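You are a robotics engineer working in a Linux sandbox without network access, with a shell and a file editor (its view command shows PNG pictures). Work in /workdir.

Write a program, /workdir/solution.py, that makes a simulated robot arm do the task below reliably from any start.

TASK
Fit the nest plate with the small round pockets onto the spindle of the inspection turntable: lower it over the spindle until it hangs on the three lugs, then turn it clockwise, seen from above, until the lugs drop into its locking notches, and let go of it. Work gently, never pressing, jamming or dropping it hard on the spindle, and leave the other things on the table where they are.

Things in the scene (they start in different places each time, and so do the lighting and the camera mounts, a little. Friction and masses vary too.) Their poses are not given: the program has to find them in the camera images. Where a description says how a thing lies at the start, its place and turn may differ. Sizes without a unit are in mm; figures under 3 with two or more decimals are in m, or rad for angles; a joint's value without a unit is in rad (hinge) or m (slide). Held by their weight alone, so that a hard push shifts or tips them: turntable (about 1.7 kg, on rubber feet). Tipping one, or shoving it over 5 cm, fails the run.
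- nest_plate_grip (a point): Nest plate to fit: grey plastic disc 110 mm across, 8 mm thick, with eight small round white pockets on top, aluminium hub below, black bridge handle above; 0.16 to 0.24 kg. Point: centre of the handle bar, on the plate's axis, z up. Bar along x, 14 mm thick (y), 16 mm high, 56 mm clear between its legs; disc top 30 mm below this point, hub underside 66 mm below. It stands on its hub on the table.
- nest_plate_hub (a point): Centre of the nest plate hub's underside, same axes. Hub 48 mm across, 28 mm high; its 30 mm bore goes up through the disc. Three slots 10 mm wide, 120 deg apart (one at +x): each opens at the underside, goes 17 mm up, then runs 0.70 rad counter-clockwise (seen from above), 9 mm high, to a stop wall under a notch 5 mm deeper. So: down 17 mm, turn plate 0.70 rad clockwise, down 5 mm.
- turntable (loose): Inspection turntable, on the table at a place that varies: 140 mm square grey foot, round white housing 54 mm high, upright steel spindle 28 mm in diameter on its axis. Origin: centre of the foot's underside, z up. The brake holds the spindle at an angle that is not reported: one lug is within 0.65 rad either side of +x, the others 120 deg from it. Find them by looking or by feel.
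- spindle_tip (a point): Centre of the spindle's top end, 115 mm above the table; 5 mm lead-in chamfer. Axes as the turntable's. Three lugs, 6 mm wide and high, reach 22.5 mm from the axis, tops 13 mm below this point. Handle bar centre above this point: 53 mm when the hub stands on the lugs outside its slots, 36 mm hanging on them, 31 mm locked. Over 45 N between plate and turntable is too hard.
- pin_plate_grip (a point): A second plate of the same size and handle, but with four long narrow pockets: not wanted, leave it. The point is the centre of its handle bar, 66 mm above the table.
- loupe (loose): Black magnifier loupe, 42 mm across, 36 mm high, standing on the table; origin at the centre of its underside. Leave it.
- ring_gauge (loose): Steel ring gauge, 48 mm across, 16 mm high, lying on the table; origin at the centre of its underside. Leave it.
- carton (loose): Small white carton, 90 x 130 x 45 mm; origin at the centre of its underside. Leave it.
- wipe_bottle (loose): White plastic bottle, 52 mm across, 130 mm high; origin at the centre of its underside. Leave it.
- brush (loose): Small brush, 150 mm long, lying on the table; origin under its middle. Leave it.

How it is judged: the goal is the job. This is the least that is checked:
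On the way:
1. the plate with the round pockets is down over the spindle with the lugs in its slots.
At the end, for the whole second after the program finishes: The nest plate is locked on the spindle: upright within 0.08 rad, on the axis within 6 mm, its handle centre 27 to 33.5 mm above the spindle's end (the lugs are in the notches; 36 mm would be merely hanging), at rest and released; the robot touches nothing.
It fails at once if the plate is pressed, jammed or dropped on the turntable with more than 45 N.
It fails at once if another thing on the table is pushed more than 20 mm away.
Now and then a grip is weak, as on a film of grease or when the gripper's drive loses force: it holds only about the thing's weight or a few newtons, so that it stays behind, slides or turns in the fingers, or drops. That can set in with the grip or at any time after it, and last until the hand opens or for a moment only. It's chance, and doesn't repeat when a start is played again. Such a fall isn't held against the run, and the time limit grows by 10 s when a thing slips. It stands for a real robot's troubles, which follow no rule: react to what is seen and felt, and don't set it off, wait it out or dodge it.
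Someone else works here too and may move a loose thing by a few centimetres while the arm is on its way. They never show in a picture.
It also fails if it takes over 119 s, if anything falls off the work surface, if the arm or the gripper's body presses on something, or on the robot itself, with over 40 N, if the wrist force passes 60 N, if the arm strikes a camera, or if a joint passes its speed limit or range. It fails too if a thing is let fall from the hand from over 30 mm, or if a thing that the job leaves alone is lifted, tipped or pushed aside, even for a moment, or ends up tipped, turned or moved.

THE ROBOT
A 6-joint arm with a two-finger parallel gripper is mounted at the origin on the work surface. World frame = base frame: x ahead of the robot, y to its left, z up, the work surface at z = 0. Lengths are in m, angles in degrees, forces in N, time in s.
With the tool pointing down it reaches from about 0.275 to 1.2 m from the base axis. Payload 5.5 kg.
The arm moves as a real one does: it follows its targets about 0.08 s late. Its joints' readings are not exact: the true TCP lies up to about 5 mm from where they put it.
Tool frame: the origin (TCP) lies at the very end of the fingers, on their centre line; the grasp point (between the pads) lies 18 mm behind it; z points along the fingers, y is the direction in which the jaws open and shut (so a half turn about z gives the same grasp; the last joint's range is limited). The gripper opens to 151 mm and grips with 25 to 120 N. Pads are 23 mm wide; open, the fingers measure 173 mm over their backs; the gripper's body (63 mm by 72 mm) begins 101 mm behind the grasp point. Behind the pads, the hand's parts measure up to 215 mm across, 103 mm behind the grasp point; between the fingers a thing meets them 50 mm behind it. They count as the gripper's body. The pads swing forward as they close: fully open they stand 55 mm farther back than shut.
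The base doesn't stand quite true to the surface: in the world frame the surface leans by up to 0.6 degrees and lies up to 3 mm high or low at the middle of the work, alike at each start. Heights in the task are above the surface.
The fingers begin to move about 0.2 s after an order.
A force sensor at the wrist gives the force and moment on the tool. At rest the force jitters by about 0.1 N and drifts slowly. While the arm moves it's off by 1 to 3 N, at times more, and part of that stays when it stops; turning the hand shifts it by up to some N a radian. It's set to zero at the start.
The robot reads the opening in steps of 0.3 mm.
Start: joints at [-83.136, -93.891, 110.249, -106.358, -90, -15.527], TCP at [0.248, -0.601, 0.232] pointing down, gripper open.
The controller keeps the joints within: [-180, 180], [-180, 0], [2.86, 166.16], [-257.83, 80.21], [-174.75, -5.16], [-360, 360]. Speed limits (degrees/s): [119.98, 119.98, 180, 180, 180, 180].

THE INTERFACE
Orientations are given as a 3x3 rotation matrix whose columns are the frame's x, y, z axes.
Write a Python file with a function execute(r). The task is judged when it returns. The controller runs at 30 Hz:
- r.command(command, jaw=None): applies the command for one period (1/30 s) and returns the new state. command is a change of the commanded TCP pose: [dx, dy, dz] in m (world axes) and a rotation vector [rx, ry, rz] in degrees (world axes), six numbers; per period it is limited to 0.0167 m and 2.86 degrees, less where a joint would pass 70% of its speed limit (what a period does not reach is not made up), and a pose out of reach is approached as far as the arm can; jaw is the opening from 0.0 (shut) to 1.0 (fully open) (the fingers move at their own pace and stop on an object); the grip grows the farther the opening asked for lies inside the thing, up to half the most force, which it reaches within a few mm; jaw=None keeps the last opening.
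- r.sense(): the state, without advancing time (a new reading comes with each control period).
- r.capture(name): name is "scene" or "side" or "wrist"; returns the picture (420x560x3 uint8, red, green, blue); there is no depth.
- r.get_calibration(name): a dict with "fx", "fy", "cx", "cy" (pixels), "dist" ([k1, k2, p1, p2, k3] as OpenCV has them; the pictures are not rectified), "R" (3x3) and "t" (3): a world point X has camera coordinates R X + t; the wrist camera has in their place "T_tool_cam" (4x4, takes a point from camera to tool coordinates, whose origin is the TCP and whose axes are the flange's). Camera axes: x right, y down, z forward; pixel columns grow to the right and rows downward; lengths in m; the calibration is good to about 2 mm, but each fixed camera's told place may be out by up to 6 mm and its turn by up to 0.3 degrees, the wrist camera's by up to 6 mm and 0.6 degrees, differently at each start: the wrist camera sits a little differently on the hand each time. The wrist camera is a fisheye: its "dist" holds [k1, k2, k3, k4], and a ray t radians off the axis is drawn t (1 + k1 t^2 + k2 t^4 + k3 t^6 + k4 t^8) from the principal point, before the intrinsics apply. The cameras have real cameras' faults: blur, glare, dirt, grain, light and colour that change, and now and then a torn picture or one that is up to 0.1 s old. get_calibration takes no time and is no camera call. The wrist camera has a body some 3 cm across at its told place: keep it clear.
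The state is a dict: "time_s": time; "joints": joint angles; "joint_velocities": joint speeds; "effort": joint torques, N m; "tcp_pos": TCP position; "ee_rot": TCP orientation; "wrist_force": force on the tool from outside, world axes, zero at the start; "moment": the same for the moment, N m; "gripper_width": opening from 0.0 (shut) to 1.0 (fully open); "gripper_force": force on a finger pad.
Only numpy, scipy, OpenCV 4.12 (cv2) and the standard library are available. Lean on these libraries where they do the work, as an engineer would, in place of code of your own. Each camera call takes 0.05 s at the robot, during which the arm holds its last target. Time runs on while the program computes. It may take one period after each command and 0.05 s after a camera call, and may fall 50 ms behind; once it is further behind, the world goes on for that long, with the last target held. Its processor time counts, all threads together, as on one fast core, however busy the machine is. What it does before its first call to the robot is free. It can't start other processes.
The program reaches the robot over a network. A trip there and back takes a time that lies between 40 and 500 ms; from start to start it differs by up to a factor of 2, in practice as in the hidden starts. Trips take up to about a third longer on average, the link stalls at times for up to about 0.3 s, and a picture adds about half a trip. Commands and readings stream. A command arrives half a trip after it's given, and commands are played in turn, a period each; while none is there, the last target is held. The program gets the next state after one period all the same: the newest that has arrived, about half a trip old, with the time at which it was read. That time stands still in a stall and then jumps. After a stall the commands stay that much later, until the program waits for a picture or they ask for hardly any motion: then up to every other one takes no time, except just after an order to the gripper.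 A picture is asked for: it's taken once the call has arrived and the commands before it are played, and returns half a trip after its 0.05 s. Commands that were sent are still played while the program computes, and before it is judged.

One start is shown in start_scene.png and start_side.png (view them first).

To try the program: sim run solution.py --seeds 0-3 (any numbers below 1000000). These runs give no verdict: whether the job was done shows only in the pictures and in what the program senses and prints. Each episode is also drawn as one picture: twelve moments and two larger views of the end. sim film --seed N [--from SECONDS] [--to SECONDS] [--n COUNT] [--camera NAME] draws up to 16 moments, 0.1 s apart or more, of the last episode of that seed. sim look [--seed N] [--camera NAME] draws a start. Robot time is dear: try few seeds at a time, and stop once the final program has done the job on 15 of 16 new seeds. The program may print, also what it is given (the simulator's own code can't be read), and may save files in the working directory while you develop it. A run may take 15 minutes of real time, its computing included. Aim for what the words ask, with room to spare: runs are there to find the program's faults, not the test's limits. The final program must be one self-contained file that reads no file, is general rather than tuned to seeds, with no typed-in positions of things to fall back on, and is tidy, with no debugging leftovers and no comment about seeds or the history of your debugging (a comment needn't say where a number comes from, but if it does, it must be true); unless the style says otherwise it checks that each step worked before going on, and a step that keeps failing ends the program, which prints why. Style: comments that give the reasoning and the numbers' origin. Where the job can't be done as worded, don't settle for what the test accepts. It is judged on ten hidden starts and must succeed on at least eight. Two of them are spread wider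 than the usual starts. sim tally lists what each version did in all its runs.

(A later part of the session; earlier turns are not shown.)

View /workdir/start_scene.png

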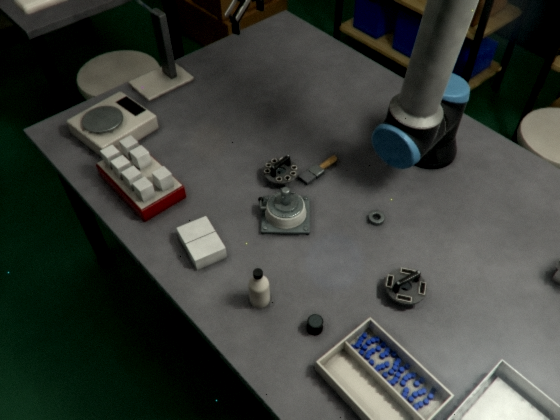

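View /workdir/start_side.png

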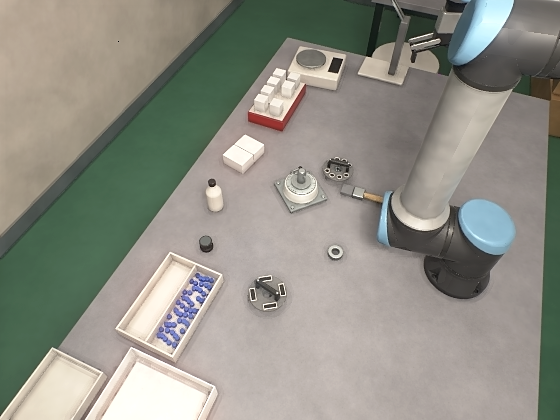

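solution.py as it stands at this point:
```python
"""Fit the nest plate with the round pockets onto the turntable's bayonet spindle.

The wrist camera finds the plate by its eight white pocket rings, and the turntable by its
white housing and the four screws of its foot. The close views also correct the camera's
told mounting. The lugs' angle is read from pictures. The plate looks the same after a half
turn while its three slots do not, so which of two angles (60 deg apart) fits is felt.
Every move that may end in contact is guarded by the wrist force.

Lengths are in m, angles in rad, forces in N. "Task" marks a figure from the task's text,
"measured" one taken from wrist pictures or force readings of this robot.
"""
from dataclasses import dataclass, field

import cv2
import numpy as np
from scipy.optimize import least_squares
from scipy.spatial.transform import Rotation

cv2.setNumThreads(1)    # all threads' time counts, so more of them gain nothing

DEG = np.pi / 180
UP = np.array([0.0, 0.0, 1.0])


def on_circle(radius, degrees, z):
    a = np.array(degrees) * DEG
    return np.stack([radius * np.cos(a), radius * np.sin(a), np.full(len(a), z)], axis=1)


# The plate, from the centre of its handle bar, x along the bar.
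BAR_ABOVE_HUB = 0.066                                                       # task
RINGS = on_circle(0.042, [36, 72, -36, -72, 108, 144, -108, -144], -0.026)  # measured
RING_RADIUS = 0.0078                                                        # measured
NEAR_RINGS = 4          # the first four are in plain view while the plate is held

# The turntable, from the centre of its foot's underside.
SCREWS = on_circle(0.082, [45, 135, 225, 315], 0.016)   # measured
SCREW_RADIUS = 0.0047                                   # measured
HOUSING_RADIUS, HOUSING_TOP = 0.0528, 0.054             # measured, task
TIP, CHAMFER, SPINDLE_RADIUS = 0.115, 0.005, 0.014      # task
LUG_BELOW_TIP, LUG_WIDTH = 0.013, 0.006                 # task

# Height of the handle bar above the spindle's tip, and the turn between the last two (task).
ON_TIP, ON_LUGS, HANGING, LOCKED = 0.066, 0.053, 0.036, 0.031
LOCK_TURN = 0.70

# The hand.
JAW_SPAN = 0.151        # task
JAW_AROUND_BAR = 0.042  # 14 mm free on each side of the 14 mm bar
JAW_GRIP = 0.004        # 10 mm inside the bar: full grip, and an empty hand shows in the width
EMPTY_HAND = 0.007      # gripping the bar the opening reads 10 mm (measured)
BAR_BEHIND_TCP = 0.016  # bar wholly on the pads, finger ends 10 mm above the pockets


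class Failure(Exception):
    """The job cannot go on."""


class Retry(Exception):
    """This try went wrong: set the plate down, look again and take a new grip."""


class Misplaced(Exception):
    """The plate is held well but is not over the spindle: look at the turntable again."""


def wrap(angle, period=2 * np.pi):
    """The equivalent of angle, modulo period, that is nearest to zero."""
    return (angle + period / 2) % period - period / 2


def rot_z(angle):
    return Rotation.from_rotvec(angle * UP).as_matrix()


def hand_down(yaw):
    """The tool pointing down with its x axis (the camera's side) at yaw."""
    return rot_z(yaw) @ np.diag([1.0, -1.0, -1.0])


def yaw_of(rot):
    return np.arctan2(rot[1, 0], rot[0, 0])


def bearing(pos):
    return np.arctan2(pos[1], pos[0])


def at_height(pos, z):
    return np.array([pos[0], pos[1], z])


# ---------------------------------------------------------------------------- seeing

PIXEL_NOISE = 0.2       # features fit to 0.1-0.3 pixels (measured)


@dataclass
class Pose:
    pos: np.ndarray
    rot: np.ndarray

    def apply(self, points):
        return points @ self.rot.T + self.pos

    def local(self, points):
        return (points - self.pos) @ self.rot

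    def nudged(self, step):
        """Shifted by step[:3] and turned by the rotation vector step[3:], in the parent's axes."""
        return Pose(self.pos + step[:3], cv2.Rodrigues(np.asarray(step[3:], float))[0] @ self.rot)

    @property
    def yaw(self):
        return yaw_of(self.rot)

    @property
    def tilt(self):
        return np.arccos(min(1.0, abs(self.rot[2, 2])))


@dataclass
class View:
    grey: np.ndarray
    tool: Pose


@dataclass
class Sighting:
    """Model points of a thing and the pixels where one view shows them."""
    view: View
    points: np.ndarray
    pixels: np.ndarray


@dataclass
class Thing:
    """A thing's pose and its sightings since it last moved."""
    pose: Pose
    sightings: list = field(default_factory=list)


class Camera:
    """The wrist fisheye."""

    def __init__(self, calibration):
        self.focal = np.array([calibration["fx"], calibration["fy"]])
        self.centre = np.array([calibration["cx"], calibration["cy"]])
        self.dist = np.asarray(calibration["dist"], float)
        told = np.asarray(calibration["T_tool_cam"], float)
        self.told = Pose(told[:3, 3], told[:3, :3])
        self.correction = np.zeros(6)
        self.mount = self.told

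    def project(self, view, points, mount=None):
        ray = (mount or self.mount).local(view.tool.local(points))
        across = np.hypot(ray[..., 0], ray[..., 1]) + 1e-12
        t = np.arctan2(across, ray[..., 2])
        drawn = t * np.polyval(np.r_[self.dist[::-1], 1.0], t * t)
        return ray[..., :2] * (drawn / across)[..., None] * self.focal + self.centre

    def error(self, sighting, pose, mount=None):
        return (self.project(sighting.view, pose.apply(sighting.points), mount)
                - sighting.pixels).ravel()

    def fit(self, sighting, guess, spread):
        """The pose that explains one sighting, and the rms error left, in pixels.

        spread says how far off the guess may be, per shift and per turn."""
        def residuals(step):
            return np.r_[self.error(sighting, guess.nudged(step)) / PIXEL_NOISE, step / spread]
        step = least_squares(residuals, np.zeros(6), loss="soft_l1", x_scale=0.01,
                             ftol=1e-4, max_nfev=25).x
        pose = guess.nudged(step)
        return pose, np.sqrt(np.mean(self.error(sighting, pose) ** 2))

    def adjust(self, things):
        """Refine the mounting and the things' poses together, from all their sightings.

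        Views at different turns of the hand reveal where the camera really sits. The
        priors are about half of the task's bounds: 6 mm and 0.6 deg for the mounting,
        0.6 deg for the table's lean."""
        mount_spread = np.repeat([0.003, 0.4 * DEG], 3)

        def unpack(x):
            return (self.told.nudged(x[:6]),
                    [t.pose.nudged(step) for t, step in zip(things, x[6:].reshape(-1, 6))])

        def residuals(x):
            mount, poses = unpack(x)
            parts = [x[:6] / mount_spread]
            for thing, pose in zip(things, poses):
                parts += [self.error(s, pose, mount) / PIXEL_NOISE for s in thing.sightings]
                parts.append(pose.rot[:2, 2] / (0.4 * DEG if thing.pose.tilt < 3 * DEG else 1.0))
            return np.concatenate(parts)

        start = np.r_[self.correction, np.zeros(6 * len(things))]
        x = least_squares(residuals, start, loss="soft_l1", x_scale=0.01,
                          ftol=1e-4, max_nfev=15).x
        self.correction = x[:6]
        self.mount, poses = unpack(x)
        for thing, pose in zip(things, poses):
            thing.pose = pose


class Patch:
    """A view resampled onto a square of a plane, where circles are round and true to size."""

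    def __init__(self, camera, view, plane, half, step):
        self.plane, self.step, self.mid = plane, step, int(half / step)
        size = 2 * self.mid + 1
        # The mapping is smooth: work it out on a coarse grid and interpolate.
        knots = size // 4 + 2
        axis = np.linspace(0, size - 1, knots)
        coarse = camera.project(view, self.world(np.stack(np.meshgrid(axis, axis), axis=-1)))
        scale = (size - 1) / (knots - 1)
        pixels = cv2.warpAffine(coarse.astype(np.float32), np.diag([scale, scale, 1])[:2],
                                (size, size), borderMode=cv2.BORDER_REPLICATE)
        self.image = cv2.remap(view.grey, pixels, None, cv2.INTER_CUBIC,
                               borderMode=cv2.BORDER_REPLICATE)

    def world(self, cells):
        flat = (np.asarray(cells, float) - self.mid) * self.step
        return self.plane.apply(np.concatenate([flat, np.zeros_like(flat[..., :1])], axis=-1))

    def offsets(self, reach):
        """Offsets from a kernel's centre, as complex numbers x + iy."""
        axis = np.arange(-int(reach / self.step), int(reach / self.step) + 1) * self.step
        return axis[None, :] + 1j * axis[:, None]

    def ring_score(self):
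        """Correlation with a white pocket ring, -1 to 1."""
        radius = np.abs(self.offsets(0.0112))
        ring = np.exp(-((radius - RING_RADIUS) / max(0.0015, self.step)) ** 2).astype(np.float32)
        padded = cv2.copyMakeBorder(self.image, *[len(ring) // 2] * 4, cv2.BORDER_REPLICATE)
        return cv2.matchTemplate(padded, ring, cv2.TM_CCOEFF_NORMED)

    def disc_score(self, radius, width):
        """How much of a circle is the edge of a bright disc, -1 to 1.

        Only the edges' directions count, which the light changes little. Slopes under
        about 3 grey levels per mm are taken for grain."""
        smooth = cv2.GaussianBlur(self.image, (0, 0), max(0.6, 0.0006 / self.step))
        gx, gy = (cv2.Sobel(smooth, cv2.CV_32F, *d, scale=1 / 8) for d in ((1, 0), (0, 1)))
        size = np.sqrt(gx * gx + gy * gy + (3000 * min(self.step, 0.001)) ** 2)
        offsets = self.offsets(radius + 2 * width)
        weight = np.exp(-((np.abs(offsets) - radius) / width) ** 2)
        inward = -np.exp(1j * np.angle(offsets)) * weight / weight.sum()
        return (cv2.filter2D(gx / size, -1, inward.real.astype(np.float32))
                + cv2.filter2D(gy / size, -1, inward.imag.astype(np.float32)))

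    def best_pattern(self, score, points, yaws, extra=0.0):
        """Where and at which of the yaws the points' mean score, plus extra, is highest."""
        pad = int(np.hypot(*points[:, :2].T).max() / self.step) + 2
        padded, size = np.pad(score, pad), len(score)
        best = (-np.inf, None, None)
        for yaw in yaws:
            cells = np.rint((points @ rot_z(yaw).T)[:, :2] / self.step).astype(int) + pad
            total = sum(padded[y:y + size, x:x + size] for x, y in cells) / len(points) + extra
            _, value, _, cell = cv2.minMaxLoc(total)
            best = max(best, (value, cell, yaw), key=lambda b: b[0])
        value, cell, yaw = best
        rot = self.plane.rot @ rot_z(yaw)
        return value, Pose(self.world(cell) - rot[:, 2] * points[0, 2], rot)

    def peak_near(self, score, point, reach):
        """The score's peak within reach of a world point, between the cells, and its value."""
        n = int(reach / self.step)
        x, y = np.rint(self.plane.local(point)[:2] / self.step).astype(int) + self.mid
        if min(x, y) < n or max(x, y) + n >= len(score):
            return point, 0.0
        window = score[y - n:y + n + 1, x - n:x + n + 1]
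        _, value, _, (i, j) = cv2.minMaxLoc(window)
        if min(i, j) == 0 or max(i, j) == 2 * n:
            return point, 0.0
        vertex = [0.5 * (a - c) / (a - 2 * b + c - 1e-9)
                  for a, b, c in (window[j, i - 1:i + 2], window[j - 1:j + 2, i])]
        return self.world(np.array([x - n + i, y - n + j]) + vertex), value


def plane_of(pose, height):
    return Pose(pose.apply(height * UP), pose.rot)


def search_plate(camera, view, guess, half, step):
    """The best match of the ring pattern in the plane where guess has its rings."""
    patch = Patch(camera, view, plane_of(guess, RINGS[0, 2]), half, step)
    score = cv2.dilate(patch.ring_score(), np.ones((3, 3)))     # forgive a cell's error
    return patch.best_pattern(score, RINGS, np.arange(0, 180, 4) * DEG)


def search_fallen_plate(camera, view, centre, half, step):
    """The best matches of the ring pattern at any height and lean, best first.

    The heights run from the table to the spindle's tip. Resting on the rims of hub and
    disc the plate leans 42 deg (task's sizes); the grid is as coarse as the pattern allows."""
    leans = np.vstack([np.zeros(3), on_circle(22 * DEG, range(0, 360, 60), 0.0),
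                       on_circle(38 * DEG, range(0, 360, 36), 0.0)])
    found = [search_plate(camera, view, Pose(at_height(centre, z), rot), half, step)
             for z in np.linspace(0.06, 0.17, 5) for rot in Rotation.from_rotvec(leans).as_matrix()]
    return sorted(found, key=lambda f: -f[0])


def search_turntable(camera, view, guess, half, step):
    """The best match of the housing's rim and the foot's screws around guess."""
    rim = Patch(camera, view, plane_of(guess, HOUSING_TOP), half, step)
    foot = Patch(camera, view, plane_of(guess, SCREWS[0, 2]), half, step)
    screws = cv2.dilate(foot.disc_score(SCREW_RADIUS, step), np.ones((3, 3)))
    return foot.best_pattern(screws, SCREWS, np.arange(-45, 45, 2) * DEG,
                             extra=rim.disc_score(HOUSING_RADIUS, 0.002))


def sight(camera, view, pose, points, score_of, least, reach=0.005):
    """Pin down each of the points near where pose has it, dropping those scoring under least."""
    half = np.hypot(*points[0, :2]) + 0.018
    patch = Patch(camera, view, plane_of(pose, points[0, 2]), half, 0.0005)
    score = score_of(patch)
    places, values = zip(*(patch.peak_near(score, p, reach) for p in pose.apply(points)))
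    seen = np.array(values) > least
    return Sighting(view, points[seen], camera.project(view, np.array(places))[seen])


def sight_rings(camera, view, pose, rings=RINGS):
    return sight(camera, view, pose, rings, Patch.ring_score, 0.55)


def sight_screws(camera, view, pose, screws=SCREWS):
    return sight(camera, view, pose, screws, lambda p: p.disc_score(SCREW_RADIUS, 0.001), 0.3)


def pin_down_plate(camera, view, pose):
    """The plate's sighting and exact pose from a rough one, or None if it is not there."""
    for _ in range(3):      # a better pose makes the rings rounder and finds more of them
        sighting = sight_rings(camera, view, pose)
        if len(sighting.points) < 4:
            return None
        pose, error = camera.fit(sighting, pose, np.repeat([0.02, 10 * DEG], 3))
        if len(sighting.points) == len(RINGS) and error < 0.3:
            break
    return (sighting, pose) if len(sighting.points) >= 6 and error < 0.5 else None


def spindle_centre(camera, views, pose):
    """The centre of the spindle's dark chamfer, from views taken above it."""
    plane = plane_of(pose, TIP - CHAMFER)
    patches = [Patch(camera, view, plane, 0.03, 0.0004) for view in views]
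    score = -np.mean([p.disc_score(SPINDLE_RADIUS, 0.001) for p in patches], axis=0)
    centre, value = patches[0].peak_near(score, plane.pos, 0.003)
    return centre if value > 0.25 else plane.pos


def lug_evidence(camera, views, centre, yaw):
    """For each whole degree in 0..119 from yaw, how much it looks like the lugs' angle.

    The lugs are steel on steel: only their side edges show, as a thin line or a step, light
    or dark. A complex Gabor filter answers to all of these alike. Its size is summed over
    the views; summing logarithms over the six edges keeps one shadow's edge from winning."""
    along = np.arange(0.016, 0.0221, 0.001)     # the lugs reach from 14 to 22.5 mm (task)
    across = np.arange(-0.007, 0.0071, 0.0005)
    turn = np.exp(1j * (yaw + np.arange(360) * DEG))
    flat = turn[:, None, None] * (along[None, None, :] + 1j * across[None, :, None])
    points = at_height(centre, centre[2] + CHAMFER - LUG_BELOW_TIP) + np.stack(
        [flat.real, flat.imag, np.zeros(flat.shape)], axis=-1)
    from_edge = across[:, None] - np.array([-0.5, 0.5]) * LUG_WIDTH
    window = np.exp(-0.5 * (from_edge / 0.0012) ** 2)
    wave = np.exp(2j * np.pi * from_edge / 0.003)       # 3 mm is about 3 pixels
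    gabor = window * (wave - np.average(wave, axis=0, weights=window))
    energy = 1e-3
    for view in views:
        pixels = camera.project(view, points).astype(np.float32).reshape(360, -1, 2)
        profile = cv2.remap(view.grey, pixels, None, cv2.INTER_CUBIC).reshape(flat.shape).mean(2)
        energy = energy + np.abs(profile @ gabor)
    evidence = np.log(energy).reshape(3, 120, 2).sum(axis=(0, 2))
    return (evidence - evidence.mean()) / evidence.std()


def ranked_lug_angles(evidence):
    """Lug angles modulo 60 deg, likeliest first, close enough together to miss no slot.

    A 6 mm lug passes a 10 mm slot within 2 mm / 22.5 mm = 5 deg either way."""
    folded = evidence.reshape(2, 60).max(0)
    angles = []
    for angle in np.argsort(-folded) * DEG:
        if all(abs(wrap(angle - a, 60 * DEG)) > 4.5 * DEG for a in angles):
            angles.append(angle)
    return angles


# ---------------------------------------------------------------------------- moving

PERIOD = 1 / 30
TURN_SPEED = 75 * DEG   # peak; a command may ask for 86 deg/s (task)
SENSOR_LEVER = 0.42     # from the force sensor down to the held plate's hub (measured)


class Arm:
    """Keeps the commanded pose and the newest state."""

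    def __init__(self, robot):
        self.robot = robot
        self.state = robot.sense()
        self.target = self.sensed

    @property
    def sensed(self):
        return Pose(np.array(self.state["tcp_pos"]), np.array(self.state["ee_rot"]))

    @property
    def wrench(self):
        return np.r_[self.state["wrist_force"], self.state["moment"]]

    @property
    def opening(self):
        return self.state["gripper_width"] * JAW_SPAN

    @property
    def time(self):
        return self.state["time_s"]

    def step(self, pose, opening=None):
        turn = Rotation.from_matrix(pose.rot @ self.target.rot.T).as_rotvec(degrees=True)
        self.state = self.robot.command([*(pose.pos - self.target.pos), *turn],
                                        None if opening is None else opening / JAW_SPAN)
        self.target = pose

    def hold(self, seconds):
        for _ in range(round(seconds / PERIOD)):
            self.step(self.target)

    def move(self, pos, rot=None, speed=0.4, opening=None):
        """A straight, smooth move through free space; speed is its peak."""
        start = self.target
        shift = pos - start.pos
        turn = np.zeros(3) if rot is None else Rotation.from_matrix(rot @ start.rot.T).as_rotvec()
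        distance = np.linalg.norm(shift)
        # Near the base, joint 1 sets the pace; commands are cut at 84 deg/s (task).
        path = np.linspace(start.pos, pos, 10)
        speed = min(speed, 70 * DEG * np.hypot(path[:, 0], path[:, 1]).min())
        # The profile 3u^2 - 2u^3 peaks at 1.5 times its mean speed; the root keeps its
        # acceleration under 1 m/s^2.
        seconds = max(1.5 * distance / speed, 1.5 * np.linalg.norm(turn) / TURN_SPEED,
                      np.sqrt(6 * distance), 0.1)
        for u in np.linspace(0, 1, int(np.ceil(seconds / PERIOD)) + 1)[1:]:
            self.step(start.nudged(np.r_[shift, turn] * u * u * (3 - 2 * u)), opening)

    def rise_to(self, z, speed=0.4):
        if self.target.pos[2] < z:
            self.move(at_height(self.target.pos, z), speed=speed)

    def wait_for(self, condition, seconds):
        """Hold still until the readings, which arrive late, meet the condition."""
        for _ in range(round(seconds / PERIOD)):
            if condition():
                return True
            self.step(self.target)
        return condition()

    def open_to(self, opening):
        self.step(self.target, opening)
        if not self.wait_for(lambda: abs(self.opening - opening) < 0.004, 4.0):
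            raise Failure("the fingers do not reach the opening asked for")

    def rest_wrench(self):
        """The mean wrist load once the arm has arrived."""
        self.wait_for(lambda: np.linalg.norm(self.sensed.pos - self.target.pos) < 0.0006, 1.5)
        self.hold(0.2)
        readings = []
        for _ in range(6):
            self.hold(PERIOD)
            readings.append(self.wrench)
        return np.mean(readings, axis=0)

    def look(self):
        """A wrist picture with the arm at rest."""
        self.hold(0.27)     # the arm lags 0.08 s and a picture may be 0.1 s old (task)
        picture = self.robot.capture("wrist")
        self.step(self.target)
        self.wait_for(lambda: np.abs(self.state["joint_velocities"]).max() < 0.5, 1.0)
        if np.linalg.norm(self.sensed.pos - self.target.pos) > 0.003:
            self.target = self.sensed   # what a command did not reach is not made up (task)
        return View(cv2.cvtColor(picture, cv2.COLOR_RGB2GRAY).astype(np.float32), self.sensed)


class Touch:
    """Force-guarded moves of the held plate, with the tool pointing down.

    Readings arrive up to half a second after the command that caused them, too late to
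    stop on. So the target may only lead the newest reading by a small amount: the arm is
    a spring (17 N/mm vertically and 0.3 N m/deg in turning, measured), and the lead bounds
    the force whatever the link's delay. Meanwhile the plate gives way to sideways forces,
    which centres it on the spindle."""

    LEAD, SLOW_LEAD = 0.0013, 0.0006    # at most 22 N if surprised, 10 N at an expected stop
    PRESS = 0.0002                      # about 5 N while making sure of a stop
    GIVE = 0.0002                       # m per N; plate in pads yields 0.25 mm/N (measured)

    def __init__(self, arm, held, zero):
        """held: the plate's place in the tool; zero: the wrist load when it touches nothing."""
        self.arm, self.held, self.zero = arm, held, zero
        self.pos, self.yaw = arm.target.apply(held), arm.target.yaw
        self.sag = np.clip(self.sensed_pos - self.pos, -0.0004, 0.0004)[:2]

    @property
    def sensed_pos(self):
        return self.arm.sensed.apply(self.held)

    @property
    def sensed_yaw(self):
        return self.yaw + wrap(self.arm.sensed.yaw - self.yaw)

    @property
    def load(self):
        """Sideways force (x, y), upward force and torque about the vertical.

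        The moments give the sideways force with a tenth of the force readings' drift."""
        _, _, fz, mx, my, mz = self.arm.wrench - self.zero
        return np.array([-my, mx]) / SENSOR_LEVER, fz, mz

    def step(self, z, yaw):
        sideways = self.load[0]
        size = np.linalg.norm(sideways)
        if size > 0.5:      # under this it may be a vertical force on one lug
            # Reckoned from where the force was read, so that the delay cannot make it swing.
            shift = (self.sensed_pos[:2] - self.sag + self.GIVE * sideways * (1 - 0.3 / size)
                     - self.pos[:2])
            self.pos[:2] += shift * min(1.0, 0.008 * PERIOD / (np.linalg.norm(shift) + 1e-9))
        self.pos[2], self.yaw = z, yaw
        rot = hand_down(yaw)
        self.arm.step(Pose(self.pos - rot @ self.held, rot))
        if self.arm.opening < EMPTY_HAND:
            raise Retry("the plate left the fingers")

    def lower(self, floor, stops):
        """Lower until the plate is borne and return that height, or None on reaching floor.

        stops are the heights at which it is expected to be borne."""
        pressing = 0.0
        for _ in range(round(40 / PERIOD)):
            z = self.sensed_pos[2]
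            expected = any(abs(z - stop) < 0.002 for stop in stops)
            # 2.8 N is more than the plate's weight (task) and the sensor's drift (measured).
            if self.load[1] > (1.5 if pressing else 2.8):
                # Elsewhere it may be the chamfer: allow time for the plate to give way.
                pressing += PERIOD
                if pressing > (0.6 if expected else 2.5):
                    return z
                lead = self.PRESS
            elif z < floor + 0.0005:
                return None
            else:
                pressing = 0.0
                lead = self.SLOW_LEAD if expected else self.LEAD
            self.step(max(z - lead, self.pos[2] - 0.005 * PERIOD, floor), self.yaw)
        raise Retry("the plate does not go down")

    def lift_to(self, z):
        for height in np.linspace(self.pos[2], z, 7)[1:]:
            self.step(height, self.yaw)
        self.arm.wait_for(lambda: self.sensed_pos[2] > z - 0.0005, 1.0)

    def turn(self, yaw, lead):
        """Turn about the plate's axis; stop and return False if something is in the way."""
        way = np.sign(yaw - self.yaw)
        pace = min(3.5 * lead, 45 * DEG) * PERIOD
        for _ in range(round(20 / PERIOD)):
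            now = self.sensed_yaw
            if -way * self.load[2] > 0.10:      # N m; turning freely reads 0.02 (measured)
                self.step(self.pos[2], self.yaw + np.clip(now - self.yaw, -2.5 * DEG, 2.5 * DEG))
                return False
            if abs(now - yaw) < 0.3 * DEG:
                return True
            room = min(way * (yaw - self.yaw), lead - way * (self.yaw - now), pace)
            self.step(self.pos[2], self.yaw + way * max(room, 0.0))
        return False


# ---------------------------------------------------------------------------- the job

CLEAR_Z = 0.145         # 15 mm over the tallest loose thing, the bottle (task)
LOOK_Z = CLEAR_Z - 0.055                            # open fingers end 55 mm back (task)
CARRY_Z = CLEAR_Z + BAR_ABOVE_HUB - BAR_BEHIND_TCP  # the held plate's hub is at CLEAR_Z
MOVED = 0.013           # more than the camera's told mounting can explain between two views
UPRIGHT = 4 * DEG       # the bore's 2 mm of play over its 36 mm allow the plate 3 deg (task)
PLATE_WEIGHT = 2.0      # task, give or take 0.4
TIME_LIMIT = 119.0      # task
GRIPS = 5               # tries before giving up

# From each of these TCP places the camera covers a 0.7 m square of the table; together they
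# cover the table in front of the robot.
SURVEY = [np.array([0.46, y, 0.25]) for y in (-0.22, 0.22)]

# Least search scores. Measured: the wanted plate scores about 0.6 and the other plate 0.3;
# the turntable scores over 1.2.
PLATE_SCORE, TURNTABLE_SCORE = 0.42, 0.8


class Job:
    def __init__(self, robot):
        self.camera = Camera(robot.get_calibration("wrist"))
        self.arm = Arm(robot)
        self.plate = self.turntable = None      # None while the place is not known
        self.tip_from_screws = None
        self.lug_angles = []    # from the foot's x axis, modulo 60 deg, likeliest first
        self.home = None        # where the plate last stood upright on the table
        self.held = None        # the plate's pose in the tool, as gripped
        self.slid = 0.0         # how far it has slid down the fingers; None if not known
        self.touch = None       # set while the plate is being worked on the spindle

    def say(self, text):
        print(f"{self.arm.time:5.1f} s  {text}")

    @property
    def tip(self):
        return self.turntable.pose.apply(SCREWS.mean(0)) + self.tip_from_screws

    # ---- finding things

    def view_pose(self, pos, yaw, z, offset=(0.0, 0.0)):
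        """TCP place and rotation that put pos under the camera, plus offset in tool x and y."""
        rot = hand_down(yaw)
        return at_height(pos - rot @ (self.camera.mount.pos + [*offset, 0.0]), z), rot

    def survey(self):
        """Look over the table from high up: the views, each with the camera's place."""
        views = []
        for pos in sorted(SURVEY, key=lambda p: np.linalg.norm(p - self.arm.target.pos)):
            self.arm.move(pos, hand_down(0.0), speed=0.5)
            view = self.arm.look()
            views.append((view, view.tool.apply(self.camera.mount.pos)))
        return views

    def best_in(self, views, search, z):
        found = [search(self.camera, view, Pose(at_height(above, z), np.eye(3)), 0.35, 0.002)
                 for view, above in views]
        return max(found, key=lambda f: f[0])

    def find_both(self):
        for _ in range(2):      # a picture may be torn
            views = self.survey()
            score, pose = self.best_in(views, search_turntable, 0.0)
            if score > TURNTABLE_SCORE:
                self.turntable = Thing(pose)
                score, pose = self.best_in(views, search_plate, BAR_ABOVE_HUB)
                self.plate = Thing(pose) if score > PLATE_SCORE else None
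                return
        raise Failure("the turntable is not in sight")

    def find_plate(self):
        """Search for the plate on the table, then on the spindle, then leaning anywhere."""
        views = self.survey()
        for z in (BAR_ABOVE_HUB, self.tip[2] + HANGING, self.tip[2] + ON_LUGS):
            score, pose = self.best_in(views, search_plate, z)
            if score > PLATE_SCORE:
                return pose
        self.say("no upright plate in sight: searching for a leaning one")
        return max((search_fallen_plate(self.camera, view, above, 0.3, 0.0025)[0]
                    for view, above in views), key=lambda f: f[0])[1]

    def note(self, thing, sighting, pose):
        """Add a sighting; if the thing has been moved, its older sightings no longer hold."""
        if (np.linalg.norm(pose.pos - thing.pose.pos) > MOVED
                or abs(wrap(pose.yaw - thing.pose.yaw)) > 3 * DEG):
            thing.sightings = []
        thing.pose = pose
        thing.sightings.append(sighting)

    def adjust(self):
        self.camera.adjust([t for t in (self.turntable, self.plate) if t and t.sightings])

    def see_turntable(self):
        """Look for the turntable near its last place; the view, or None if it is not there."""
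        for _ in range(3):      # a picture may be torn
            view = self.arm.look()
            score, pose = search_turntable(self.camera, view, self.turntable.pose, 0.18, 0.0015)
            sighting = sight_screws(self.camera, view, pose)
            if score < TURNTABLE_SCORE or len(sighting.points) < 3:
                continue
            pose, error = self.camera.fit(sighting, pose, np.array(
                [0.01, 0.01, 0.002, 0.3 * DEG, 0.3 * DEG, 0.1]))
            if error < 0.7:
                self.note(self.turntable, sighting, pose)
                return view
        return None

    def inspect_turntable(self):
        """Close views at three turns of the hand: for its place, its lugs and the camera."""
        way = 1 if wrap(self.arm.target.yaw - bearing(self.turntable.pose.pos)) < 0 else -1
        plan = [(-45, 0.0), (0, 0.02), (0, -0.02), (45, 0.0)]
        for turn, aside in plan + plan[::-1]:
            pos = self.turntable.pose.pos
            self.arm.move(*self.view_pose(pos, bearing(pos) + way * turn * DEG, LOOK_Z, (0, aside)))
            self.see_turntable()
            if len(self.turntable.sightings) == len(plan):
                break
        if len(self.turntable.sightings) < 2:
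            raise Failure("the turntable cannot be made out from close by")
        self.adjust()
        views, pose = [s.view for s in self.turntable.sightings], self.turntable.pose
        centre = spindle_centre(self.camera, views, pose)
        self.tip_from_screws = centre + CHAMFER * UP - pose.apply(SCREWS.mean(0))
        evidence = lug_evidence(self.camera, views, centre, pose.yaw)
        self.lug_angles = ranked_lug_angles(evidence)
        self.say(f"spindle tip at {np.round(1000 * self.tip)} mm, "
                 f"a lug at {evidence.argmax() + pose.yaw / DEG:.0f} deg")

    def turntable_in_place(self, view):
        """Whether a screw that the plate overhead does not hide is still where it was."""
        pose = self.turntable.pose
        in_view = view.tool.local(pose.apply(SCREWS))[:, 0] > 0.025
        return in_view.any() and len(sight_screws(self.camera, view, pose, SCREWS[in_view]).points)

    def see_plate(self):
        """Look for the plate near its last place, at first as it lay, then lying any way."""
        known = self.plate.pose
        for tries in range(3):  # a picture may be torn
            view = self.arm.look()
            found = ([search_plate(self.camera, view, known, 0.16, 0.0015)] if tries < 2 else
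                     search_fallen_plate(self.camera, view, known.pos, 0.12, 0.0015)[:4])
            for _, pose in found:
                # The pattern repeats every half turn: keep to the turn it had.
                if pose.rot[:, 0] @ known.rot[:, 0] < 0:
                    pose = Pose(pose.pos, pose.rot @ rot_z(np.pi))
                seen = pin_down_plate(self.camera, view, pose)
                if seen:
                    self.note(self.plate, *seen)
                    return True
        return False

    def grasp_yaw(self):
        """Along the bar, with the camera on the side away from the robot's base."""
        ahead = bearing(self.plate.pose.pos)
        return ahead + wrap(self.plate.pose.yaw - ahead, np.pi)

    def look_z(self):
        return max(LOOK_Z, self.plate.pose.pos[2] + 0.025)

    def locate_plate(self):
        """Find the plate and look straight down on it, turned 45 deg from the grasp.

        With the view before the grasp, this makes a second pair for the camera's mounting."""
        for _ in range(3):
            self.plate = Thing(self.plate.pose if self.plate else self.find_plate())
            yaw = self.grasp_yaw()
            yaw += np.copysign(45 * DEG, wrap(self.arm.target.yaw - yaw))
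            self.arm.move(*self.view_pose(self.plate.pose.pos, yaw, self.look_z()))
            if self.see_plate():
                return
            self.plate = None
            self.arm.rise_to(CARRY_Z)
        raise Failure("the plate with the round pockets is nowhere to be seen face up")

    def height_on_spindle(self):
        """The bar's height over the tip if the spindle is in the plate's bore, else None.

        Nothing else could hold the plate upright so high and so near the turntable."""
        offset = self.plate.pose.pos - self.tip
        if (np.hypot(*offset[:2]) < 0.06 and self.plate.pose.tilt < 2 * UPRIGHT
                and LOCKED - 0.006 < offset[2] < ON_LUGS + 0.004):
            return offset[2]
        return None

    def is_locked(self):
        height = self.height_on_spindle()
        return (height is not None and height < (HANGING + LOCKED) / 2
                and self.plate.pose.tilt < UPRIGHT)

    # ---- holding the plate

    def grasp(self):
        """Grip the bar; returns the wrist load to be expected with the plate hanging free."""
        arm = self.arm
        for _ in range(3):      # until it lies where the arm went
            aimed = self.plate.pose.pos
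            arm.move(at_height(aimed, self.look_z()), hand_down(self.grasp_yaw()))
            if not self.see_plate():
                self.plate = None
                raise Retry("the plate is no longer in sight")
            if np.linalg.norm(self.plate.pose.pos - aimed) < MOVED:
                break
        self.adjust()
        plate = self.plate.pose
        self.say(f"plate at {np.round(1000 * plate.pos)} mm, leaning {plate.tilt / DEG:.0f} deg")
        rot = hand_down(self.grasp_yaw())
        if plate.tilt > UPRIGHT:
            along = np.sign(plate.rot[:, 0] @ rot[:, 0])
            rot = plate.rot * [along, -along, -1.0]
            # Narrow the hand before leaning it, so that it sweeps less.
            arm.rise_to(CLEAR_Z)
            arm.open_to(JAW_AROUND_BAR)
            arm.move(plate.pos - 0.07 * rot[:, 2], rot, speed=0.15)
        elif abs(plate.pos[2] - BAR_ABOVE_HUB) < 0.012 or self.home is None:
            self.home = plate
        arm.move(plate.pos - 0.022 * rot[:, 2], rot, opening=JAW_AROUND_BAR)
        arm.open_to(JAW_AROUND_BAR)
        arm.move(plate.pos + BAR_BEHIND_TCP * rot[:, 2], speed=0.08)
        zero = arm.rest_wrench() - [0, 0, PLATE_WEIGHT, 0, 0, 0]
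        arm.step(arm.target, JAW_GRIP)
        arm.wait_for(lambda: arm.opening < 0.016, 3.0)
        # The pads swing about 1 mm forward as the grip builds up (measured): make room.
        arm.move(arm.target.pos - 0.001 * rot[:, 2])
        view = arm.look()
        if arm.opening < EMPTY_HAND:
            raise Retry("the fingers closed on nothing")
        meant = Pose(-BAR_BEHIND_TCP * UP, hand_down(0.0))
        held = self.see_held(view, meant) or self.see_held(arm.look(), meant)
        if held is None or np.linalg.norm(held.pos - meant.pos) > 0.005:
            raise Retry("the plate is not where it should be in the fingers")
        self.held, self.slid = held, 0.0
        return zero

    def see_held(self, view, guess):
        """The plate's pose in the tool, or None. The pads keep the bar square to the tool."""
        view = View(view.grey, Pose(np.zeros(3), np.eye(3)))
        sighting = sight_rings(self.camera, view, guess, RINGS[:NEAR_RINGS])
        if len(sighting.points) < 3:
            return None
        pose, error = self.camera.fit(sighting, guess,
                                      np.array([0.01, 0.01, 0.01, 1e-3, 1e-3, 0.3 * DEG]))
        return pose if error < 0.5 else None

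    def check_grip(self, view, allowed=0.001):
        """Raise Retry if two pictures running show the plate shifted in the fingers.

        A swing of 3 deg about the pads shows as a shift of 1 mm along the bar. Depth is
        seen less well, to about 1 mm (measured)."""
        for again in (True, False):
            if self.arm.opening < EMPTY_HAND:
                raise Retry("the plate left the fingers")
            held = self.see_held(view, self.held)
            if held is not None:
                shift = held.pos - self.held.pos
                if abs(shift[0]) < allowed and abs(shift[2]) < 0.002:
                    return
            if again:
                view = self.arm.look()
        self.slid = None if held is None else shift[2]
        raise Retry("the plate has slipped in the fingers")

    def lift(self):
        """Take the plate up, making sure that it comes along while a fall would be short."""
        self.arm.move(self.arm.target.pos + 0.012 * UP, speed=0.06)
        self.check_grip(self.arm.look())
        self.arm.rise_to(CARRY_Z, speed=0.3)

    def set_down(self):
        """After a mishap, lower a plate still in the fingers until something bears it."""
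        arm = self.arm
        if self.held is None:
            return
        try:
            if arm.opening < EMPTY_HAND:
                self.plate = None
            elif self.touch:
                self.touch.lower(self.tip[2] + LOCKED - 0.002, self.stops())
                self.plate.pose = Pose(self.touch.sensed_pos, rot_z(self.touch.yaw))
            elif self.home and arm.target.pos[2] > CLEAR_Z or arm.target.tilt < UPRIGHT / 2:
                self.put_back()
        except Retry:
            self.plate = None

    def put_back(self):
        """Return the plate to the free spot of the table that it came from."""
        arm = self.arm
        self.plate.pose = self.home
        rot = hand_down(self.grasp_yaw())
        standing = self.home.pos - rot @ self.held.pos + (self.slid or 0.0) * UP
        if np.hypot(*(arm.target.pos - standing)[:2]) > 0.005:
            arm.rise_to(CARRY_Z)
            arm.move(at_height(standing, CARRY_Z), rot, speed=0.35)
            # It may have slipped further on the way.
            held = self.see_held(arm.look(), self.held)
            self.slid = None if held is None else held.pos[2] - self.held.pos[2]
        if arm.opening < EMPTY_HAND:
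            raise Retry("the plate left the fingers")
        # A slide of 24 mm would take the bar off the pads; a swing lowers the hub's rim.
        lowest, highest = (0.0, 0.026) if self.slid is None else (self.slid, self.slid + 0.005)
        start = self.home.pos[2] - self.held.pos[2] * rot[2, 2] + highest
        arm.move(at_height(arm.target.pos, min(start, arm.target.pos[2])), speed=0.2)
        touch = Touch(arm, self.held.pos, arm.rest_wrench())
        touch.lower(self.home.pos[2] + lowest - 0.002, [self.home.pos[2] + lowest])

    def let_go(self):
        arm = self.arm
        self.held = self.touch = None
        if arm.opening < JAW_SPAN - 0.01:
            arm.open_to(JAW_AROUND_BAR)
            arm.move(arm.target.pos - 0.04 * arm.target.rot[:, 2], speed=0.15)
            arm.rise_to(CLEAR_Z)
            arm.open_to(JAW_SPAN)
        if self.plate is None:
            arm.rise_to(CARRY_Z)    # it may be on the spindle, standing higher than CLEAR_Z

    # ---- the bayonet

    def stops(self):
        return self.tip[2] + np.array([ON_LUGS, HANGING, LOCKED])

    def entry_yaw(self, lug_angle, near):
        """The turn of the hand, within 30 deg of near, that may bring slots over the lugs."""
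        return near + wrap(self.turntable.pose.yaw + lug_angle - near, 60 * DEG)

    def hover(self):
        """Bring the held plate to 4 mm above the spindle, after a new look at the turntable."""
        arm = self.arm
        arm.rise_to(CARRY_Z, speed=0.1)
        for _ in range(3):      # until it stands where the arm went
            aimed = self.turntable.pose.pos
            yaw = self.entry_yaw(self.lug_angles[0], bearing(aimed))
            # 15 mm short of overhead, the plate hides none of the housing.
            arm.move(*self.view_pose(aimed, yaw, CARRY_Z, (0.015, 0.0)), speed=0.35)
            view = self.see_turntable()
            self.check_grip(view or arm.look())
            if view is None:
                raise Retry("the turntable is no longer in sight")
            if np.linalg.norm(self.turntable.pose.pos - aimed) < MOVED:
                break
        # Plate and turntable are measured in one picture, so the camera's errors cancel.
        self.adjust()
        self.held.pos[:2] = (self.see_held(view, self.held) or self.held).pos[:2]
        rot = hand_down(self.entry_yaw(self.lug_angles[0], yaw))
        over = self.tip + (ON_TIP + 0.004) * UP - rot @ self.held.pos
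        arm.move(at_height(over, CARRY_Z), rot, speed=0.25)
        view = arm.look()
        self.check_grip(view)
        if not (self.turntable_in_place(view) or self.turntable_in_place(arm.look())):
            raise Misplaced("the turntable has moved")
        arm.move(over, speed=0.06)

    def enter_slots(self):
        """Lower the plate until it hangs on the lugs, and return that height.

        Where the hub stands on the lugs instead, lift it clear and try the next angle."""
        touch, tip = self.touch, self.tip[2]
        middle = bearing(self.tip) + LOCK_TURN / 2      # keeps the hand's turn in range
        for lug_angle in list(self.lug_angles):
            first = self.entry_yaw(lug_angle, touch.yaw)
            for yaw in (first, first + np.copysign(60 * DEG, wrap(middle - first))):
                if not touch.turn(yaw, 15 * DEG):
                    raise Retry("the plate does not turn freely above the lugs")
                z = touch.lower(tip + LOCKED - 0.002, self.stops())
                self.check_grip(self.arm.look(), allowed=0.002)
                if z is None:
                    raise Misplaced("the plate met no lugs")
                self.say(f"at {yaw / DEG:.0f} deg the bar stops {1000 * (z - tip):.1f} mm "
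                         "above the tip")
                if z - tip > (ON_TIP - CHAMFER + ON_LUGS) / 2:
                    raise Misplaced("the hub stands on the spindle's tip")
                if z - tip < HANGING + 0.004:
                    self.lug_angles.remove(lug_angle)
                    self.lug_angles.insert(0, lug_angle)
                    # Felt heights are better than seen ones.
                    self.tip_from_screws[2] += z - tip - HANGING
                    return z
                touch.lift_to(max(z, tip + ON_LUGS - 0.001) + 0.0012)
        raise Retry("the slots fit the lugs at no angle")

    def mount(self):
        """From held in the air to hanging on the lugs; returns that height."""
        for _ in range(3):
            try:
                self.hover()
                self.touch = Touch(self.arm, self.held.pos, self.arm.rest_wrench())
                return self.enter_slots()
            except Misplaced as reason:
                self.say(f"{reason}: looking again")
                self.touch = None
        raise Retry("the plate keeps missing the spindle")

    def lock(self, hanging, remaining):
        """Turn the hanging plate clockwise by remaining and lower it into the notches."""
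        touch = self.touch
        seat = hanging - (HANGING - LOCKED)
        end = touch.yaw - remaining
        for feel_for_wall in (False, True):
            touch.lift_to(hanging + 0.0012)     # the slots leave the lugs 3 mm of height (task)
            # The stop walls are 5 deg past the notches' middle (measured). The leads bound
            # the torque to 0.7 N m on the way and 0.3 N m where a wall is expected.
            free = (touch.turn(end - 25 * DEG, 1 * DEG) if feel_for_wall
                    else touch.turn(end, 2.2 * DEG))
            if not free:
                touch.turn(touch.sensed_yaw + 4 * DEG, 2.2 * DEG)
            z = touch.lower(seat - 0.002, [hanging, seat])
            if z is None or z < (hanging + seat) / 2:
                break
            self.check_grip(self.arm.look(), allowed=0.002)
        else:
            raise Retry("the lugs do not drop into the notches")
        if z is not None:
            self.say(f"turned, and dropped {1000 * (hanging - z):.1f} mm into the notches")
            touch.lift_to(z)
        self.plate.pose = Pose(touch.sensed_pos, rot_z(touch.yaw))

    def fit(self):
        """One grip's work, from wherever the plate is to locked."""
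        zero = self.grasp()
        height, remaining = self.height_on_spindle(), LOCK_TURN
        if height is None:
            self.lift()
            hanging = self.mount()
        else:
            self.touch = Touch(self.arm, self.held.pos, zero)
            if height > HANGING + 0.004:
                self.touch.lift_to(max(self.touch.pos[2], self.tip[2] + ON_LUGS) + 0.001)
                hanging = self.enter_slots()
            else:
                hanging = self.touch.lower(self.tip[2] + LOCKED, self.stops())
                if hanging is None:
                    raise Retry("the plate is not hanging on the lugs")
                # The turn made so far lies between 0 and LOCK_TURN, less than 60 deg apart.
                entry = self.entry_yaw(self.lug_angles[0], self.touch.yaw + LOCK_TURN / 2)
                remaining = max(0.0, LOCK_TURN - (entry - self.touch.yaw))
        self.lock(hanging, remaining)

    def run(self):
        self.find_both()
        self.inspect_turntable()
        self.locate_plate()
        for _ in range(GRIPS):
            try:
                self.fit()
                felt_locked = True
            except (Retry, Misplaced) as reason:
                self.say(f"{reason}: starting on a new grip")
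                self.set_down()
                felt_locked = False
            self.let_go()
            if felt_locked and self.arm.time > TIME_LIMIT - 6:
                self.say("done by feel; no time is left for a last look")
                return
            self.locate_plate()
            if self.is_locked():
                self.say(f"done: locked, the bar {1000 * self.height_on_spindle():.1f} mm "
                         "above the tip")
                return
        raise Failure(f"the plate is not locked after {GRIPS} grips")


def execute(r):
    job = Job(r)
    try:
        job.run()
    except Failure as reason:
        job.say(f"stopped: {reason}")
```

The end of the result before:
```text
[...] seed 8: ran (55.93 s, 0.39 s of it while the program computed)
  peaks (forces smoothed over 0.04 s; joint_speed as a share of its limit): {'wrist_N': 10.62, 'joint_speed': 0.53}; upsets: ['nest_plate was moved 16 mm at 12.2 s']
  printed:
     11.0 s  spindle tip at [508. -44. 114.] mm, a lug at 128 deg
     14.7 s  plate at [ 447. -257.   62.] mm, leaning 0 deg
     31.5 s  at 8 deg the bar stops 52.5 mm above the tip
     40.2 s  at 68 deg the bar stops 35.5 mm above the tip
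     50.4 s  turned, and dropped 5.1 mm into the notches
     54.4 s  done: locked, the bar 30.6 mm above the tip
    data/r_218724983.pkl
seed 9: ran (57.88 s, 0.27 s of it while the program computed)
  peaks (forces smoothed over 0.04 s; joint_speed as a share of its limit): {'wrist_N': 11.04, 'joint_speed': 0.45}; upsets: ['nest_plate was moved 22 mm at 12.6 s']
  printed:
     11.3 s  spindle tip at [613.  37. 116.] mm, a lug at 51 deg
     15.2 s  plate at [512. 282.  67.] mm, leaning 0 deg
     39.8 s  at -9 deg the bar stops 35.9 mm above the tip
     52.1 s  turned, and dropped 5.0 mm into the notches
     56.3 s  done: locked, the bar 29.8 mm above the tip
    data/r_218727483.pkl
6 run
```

```bash
cd /workdir; python3 - <<'E'
s=open('solution.py').read()
def rep(a,b):
    global s
    assert s.count(a)==1,(s.count(a),a); s=s.replace(a,b)
rep('''                    # Felt heights are better than seen ones.
                    self.tip_from_screws[2] += z - tip - HANGING
''','')
rep('''        self.mount = self.told

''','''        self.mount = self.told
        # About half of the task's bounds, 6 mm and 0.6 deg.
        self.mount_spread = np.repeat([0.003, 0.4 * DEG], 3)

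''')
rep('''        Views at different turns of the hand reveal where the camera really sits. The
        priors are about half of the task's bounds: 6 mm and 0.6 deg for the mounting,
        0.6 deg for the table's lean."""
        mount_spread = np.repeat([0.003, 0.4 * DEG], 3)

''','''        Views at different turns of the hand reveal where the camera really sits. Things
        that stand about upright lean only as the table does, 0.6 deg at most (task).
        Returns the worst sighting's rms error, in pixels."""
''')
rep("x[:6] / mount_spread","x[:6] / self.mount_spread")
rep('''            thing.pose = pose


class Patch''','''            thing.pose = pose
        return max(np.sqrt(np.mean(self.error(s, t.pose) ** 2))
                   for t in things for s in t.sightings)

    def freeze(self):
        """Keep the mounting as it is now in later adjustments."""
        self.told, self.correction = self.mount, np.zeros(6)
        self.mount_spread = np.full(6, 1e-5)


class Patch''')
rep('''    sightings: list = field(default_factory=list)
''','''    sightings: list = field(default_factory=list)

    def note(self, sighting, pose, moved):
        """Add a sighting; if the thing has moved farther than moved, forget the older ones."""
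        if (np.linalg.norm(pose.pos - self.pose.pos) > moved
                or abs(wrap(pose.yaw - self.pose.yaw)) > 3 * DEG):
            self.sightings = []
        self.pose = pose
        self.sightings.append(sighting)
''')
a=s.index('    def note(self, thing');b=s.index('        views, pose = [s.view')
s=s[:a]+'''    def see_turntable(self, height_spread):
        """The turntable's sighting and pose near its last place, or None if it is not there."""
        for _ in range(3):      # a picture may be torn
            view = self.arm.look()
            score, pose = search_turntable(self.camera, view, self.turntable.pose, 0.18, 0.0015)
            sighting = sight_screws(self.camera, view, pose)
            if score < TURNTABLE_SCORE or len(sighting.points) < 3:
                continue
            pose, error = self.camera.fit(sighting, pose, np.array(
                [0.01, 0.01, height_spread, 0.1 * DEG, 0.1 * DEG, 0.1]))
            if error < 0.8:
                return sighting, pose
        return None

    def inspect_turntable(self):
        """Close views at three turns of the hand: for its place, its lugs and the camera."""
        turntable = self.turntable
        way = 1 if wrap(self.arm.target.yaw - bearing(turntable.pose.pos)) < 0 else -1
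        plan = [(-45, 0.0), (0, 0.02), (0, -0.02), (45, 0.0)]
        for turn, aside in plan * 3:
            pos = turntable.pose.pos
            self.arm.move(*self.view_pose(pos, bearing(pos) + way * turn * DEG, LOOK_Z, (0, aside)))
            seen = self.see_turntable(height_spread=0.005)
            if seen:
                turntable.note(*seen, MOVED)
            if len(turntable.sightings) == len(plan):
                if self.camera.adjust([turntable]) < 1.2:
                    break
                del turntable.sightings[0]      # the views disagree: it moved between them
        else:
            raise Failure("the turntable cannot be made out from close by")
'''+s[b:]
rep("self.note(self.plate, *seen)","self.plate.note(*seen, MOVED / 2)    # the mounting is better known by now")
rep('''        self.adjust()
        plate = self.plate.pose
''','''        self.camera.adjust([t for t in (self.turntable, self.plate) if t.sightings])
        self.camera.freeze()
        self.turntable.sightings = []
        plate = self.picked_from = self.plate.pose
''')
rep('''            view = self.see_turntable()
            self.check_grip(view or arm.look())
            if view is None:
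                raise Retry("the turntable is no longer in sight")
''','''            seen = self.see_turntable(height_spread=0.0002)     # it stays on the table
            view = seen[0].view if seen else arm.look()
            self.check_grip(view)
            if seen is None:
                raise Retry("the turntable is no longer in sight")
            self.turntable.pose = seen[1]
''')
rep('''        self.adjust()
        self.held.pos[:2]''','''        self.held.pos[:2]''')
rep('''        self.home = None  ''','''        self.picked_from = None
        self.home = None  ''')
a=s.index('            elif self.home and arm');b=s.index('    def let_go')
s=s[:a]+'''            elif np.linalg.norm(arm.target.apply(self.held.pos) - self.picked_from.pos) > 0.02:
                self.put_back(self.home)
            elif self.picked_from.tilt < UPRIGHT:
                self.put_back(self.picked_from)
            # Else it leant on something and is still within the first 12 mm of the lift.
        except Retry:
            self.plate = None

    def put_back(self, place):
        """Stand the plate where it has stood before."""
        arm = self.arm
        self.plate.pose = place
        if np.hypot(*(arm.target.apply(self.held.pos) - place.pos)[:2]) > 0.01:
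            arm.rise_to(CARRY_Z)
            arm.move(at_height(place.pos, CARRY_Z), hand_down(self.grasp_yaw()), speed=0.35)
            # It may have slipped farther on the way.
            held = self.see_held(arm.look(), self.held)
            self.slid = None if held is None else held.pos[2] - self.held.pos[2]
        if arm.opening < EMPTY_HAND:
            raise Retry("the plate left the fingers")
        # A slide of 24 mm would take the bar off the pads; a swing lowers the hub's rim.
        lowest, highest = (0.0, 0.026) if self.slid is None else (self.slid, self.slid + 0.006)
        start = place.pos[2] + self.held.pos[2] + highest
        arm.move(at_height(arm.target.pos, min(start, arm.target.pos[2])), speed=0.2)
        touch = Touch(arm, self.held.pos, arm.rest_wrench())
        touch.lower(place.pos[2] + lowest - 0.002, [place.pos[2] + lowest])

'''+s[b:]
rep("height < (HANGING + LOCKED) / 2","height < LOCKED + 0.002")
rep("except (Retry, Misplaced) as reason:","except (Retry, Misplaced) as reason:")
open('solution.py','w').write(s)
E
cat > dev/mk.py <<'E'
import sys
SC={ # trigger (state, seconds since grip, job), jaw mm, duration, extra delay
'A':("tg>0",14.3,99,0),
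'B':("z>0.19",20,.5,.5),
'C':("hi and z<0.160",20,.5,0),
'D':("hi and z<0.165",13.8,99,0),
'E':("hi and z<0.139",20,.5,6.),
'F':("z>0.19",14.15,.17,1.0),
'G':("z>0.19",20,.5,1.7),
'H':("hi and z<0.185",20,.5,0),
}
for k,(c,w,d,dl) in SC.items():
    open('dev/inj%s.py'%k,'w').write(open('solution.py').read()+'''
_ex0=execute
def execute(r):
    class Q:
        n=0;g=None;t0=None;done=False;hi=False;jaw=1.
        def command(s,c,jaw=None):
            s.n+=1;z=r.sense()['tcp_pos'][2]
            if jaw is not None: s.jaw=jaw
            if s.jaw<.1 and s.g is None: s.g=s.n
            if s.g and not s.done:
                tg=s.n-s.g;s.hi=hi=s.hi or z>.19
                if s.t0 is None and (%s): s.t0=s.n+%f*30;print('INJECT at',r.sense()['time_s']+%f)
                if s.t0 and s.n>=s.t0:
                    if s.jaw>.2 or s.n>s.t0+%f*30: s.done=True
                    else: return r.command(c,%f/151)
            return r.command(c,s.jaw)
        def __getattr__(s,k): return getattr(r,k)
    _ex0(Q())
'''%(c,dl,dl,d,w)+open('dev/rec.py').read())
E
python3 dev/mk.py; (sim run dev/injA.py --seeds 10 >a.txt; sim run dev/injB.py --seeds 11 > b.txt; sim run dev/injC.py --seeds 12 >c.txt; sim run dev/injD.py --seeds 13 > d.txt); cat a.txt b.txt c.txt d.txt; rm ?.txt
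```

```text
seed 10: ran (111.04 s, 0.37 s of it while the program computed)
  peaks (forces smoothed over 0.04 s; joint_speed as a share of its limit): {'wrist_N': 9.23, 'joint_speed': 0.51}
  printed:
     11.1 s  spindle tip at [570.  68. 111.] mm, a lug at 60 deg
     15.2 s  plate at [ 520. -356.   58.] mm, leaning 0 deg
    INJECT at 17.7333
     20.9 s  the plate has slipped in the fingers: starting on a new grip
     28.6 s  plate at [ 520. -356.   59.] mm, leaning 0 deg
     34.5 s  the plate has slipped in the fingers: starting on a new grip
     42.0 s  plate at [ 521. -355.   58.] mm, leaning 0 deg
     51.5 s  the plate has slipped in the fingers: starting on a new grip
     65.4 s  plate at [ 520. -356.   59.] mm, leaning 0 deg
     83.8 s  at 0 deg the bar stops 52.8 mm above the tip
     93.8 s  at 60 deg the bar stops 35.8 mm above the tip
    105.3 s  turned, and dropped 5.0 mm into the notches
    109.5 s  done: locked, the bar 30.6 mm above the tip
    data/r_219100116.pkl
seed 10 drawn, picture: /workdir/pics/film_31_10.png
1 run
seed 11: ran (61.78 s, 6.47 s of it while the program computed)
  peaks (forces smoothed over 0.04 s; joint_speed as a share of its limit): {'wrist_N': 9.41, 'joint_speed': 0.54}
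  printed:
     12.1 s  spindle tip at [452. -98. 110.] mm, a lug at 28 deg
     15.9 s  plate at [ 545. -267.   60.] mm, leaning 0 deg
    INJECT at 23.3
     24.6 s  the plate left the fingers: starting on a new grip
     31.6 s  no upright plate in sight: searching for a leaning one
     41.9 s  no upright plate in sight: searching for a leaning one
     52.9 s  no upright plate in sight: searching for a leaning one
     60.1 s  stopped: the plate with the round pockets is nowhere to be seen face up
    data/r_219222017.pkl
seed 11 drawn, picture: /workdir/pics/film_32_11.png
1 run
seed 12: ran (61.33 s, 0.6 s of it while the program computed)
  peaks (forces smoothed over 0.04 s; joint_speed as a share of its limit): {'wrist_N': 17.0, 'joint_speed': 0.49}
  printed:
     11.1 s  spindle tip at [616. -12. 117.] mm, a lug at 132 deg
     14.9 s  plate at [540. 385.  70.] mm, leaning 0 deg
    INJECT at 28.7833
     30.0 s  the plate left the fingers: starting on a new grip
     40.3 s  plate at [616. -13. 152.] mm, leaning 0 deg
     55.8 s  turned, and dropped 5.0 mm into the notches
     59.8 s  done: locked, the bar 29.9 mm above the tip
    data/r_219347329.pkl
seed 12 drawn, picture: /workdir/pics/film_33_12.png
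1 run
seed 13: ran (58.3 s, 0.57 s of it while the program computed)
  peaks (forces smoothed over 0.04 s; joint_speed as a share of its limit): {'wrist_N': 12.47, 'joint_speed': 0.46}; upsets: ['nest_plate was moved 32 mm at 12.6 s']
  printed:
     11.4 s  spindle tip at [616.  74. 116.] mm, a lug at 143 deg
     15.5 s  plate at [453. 383.  69.] mm, leaning 0 deg
    INJECT at 28.925
     40.1 s  at 23 deg the bar stops 35.6 mm above the tip
     52.5 s  turned, and dropped 5.0 mm into the notches
     56.7 s  done: locked, the bar 30.8 mm above the tip
    data/r_219447950.pkl
seed 13 drawn, picture: /workdir/pics/film_34_13.png
1 run
```

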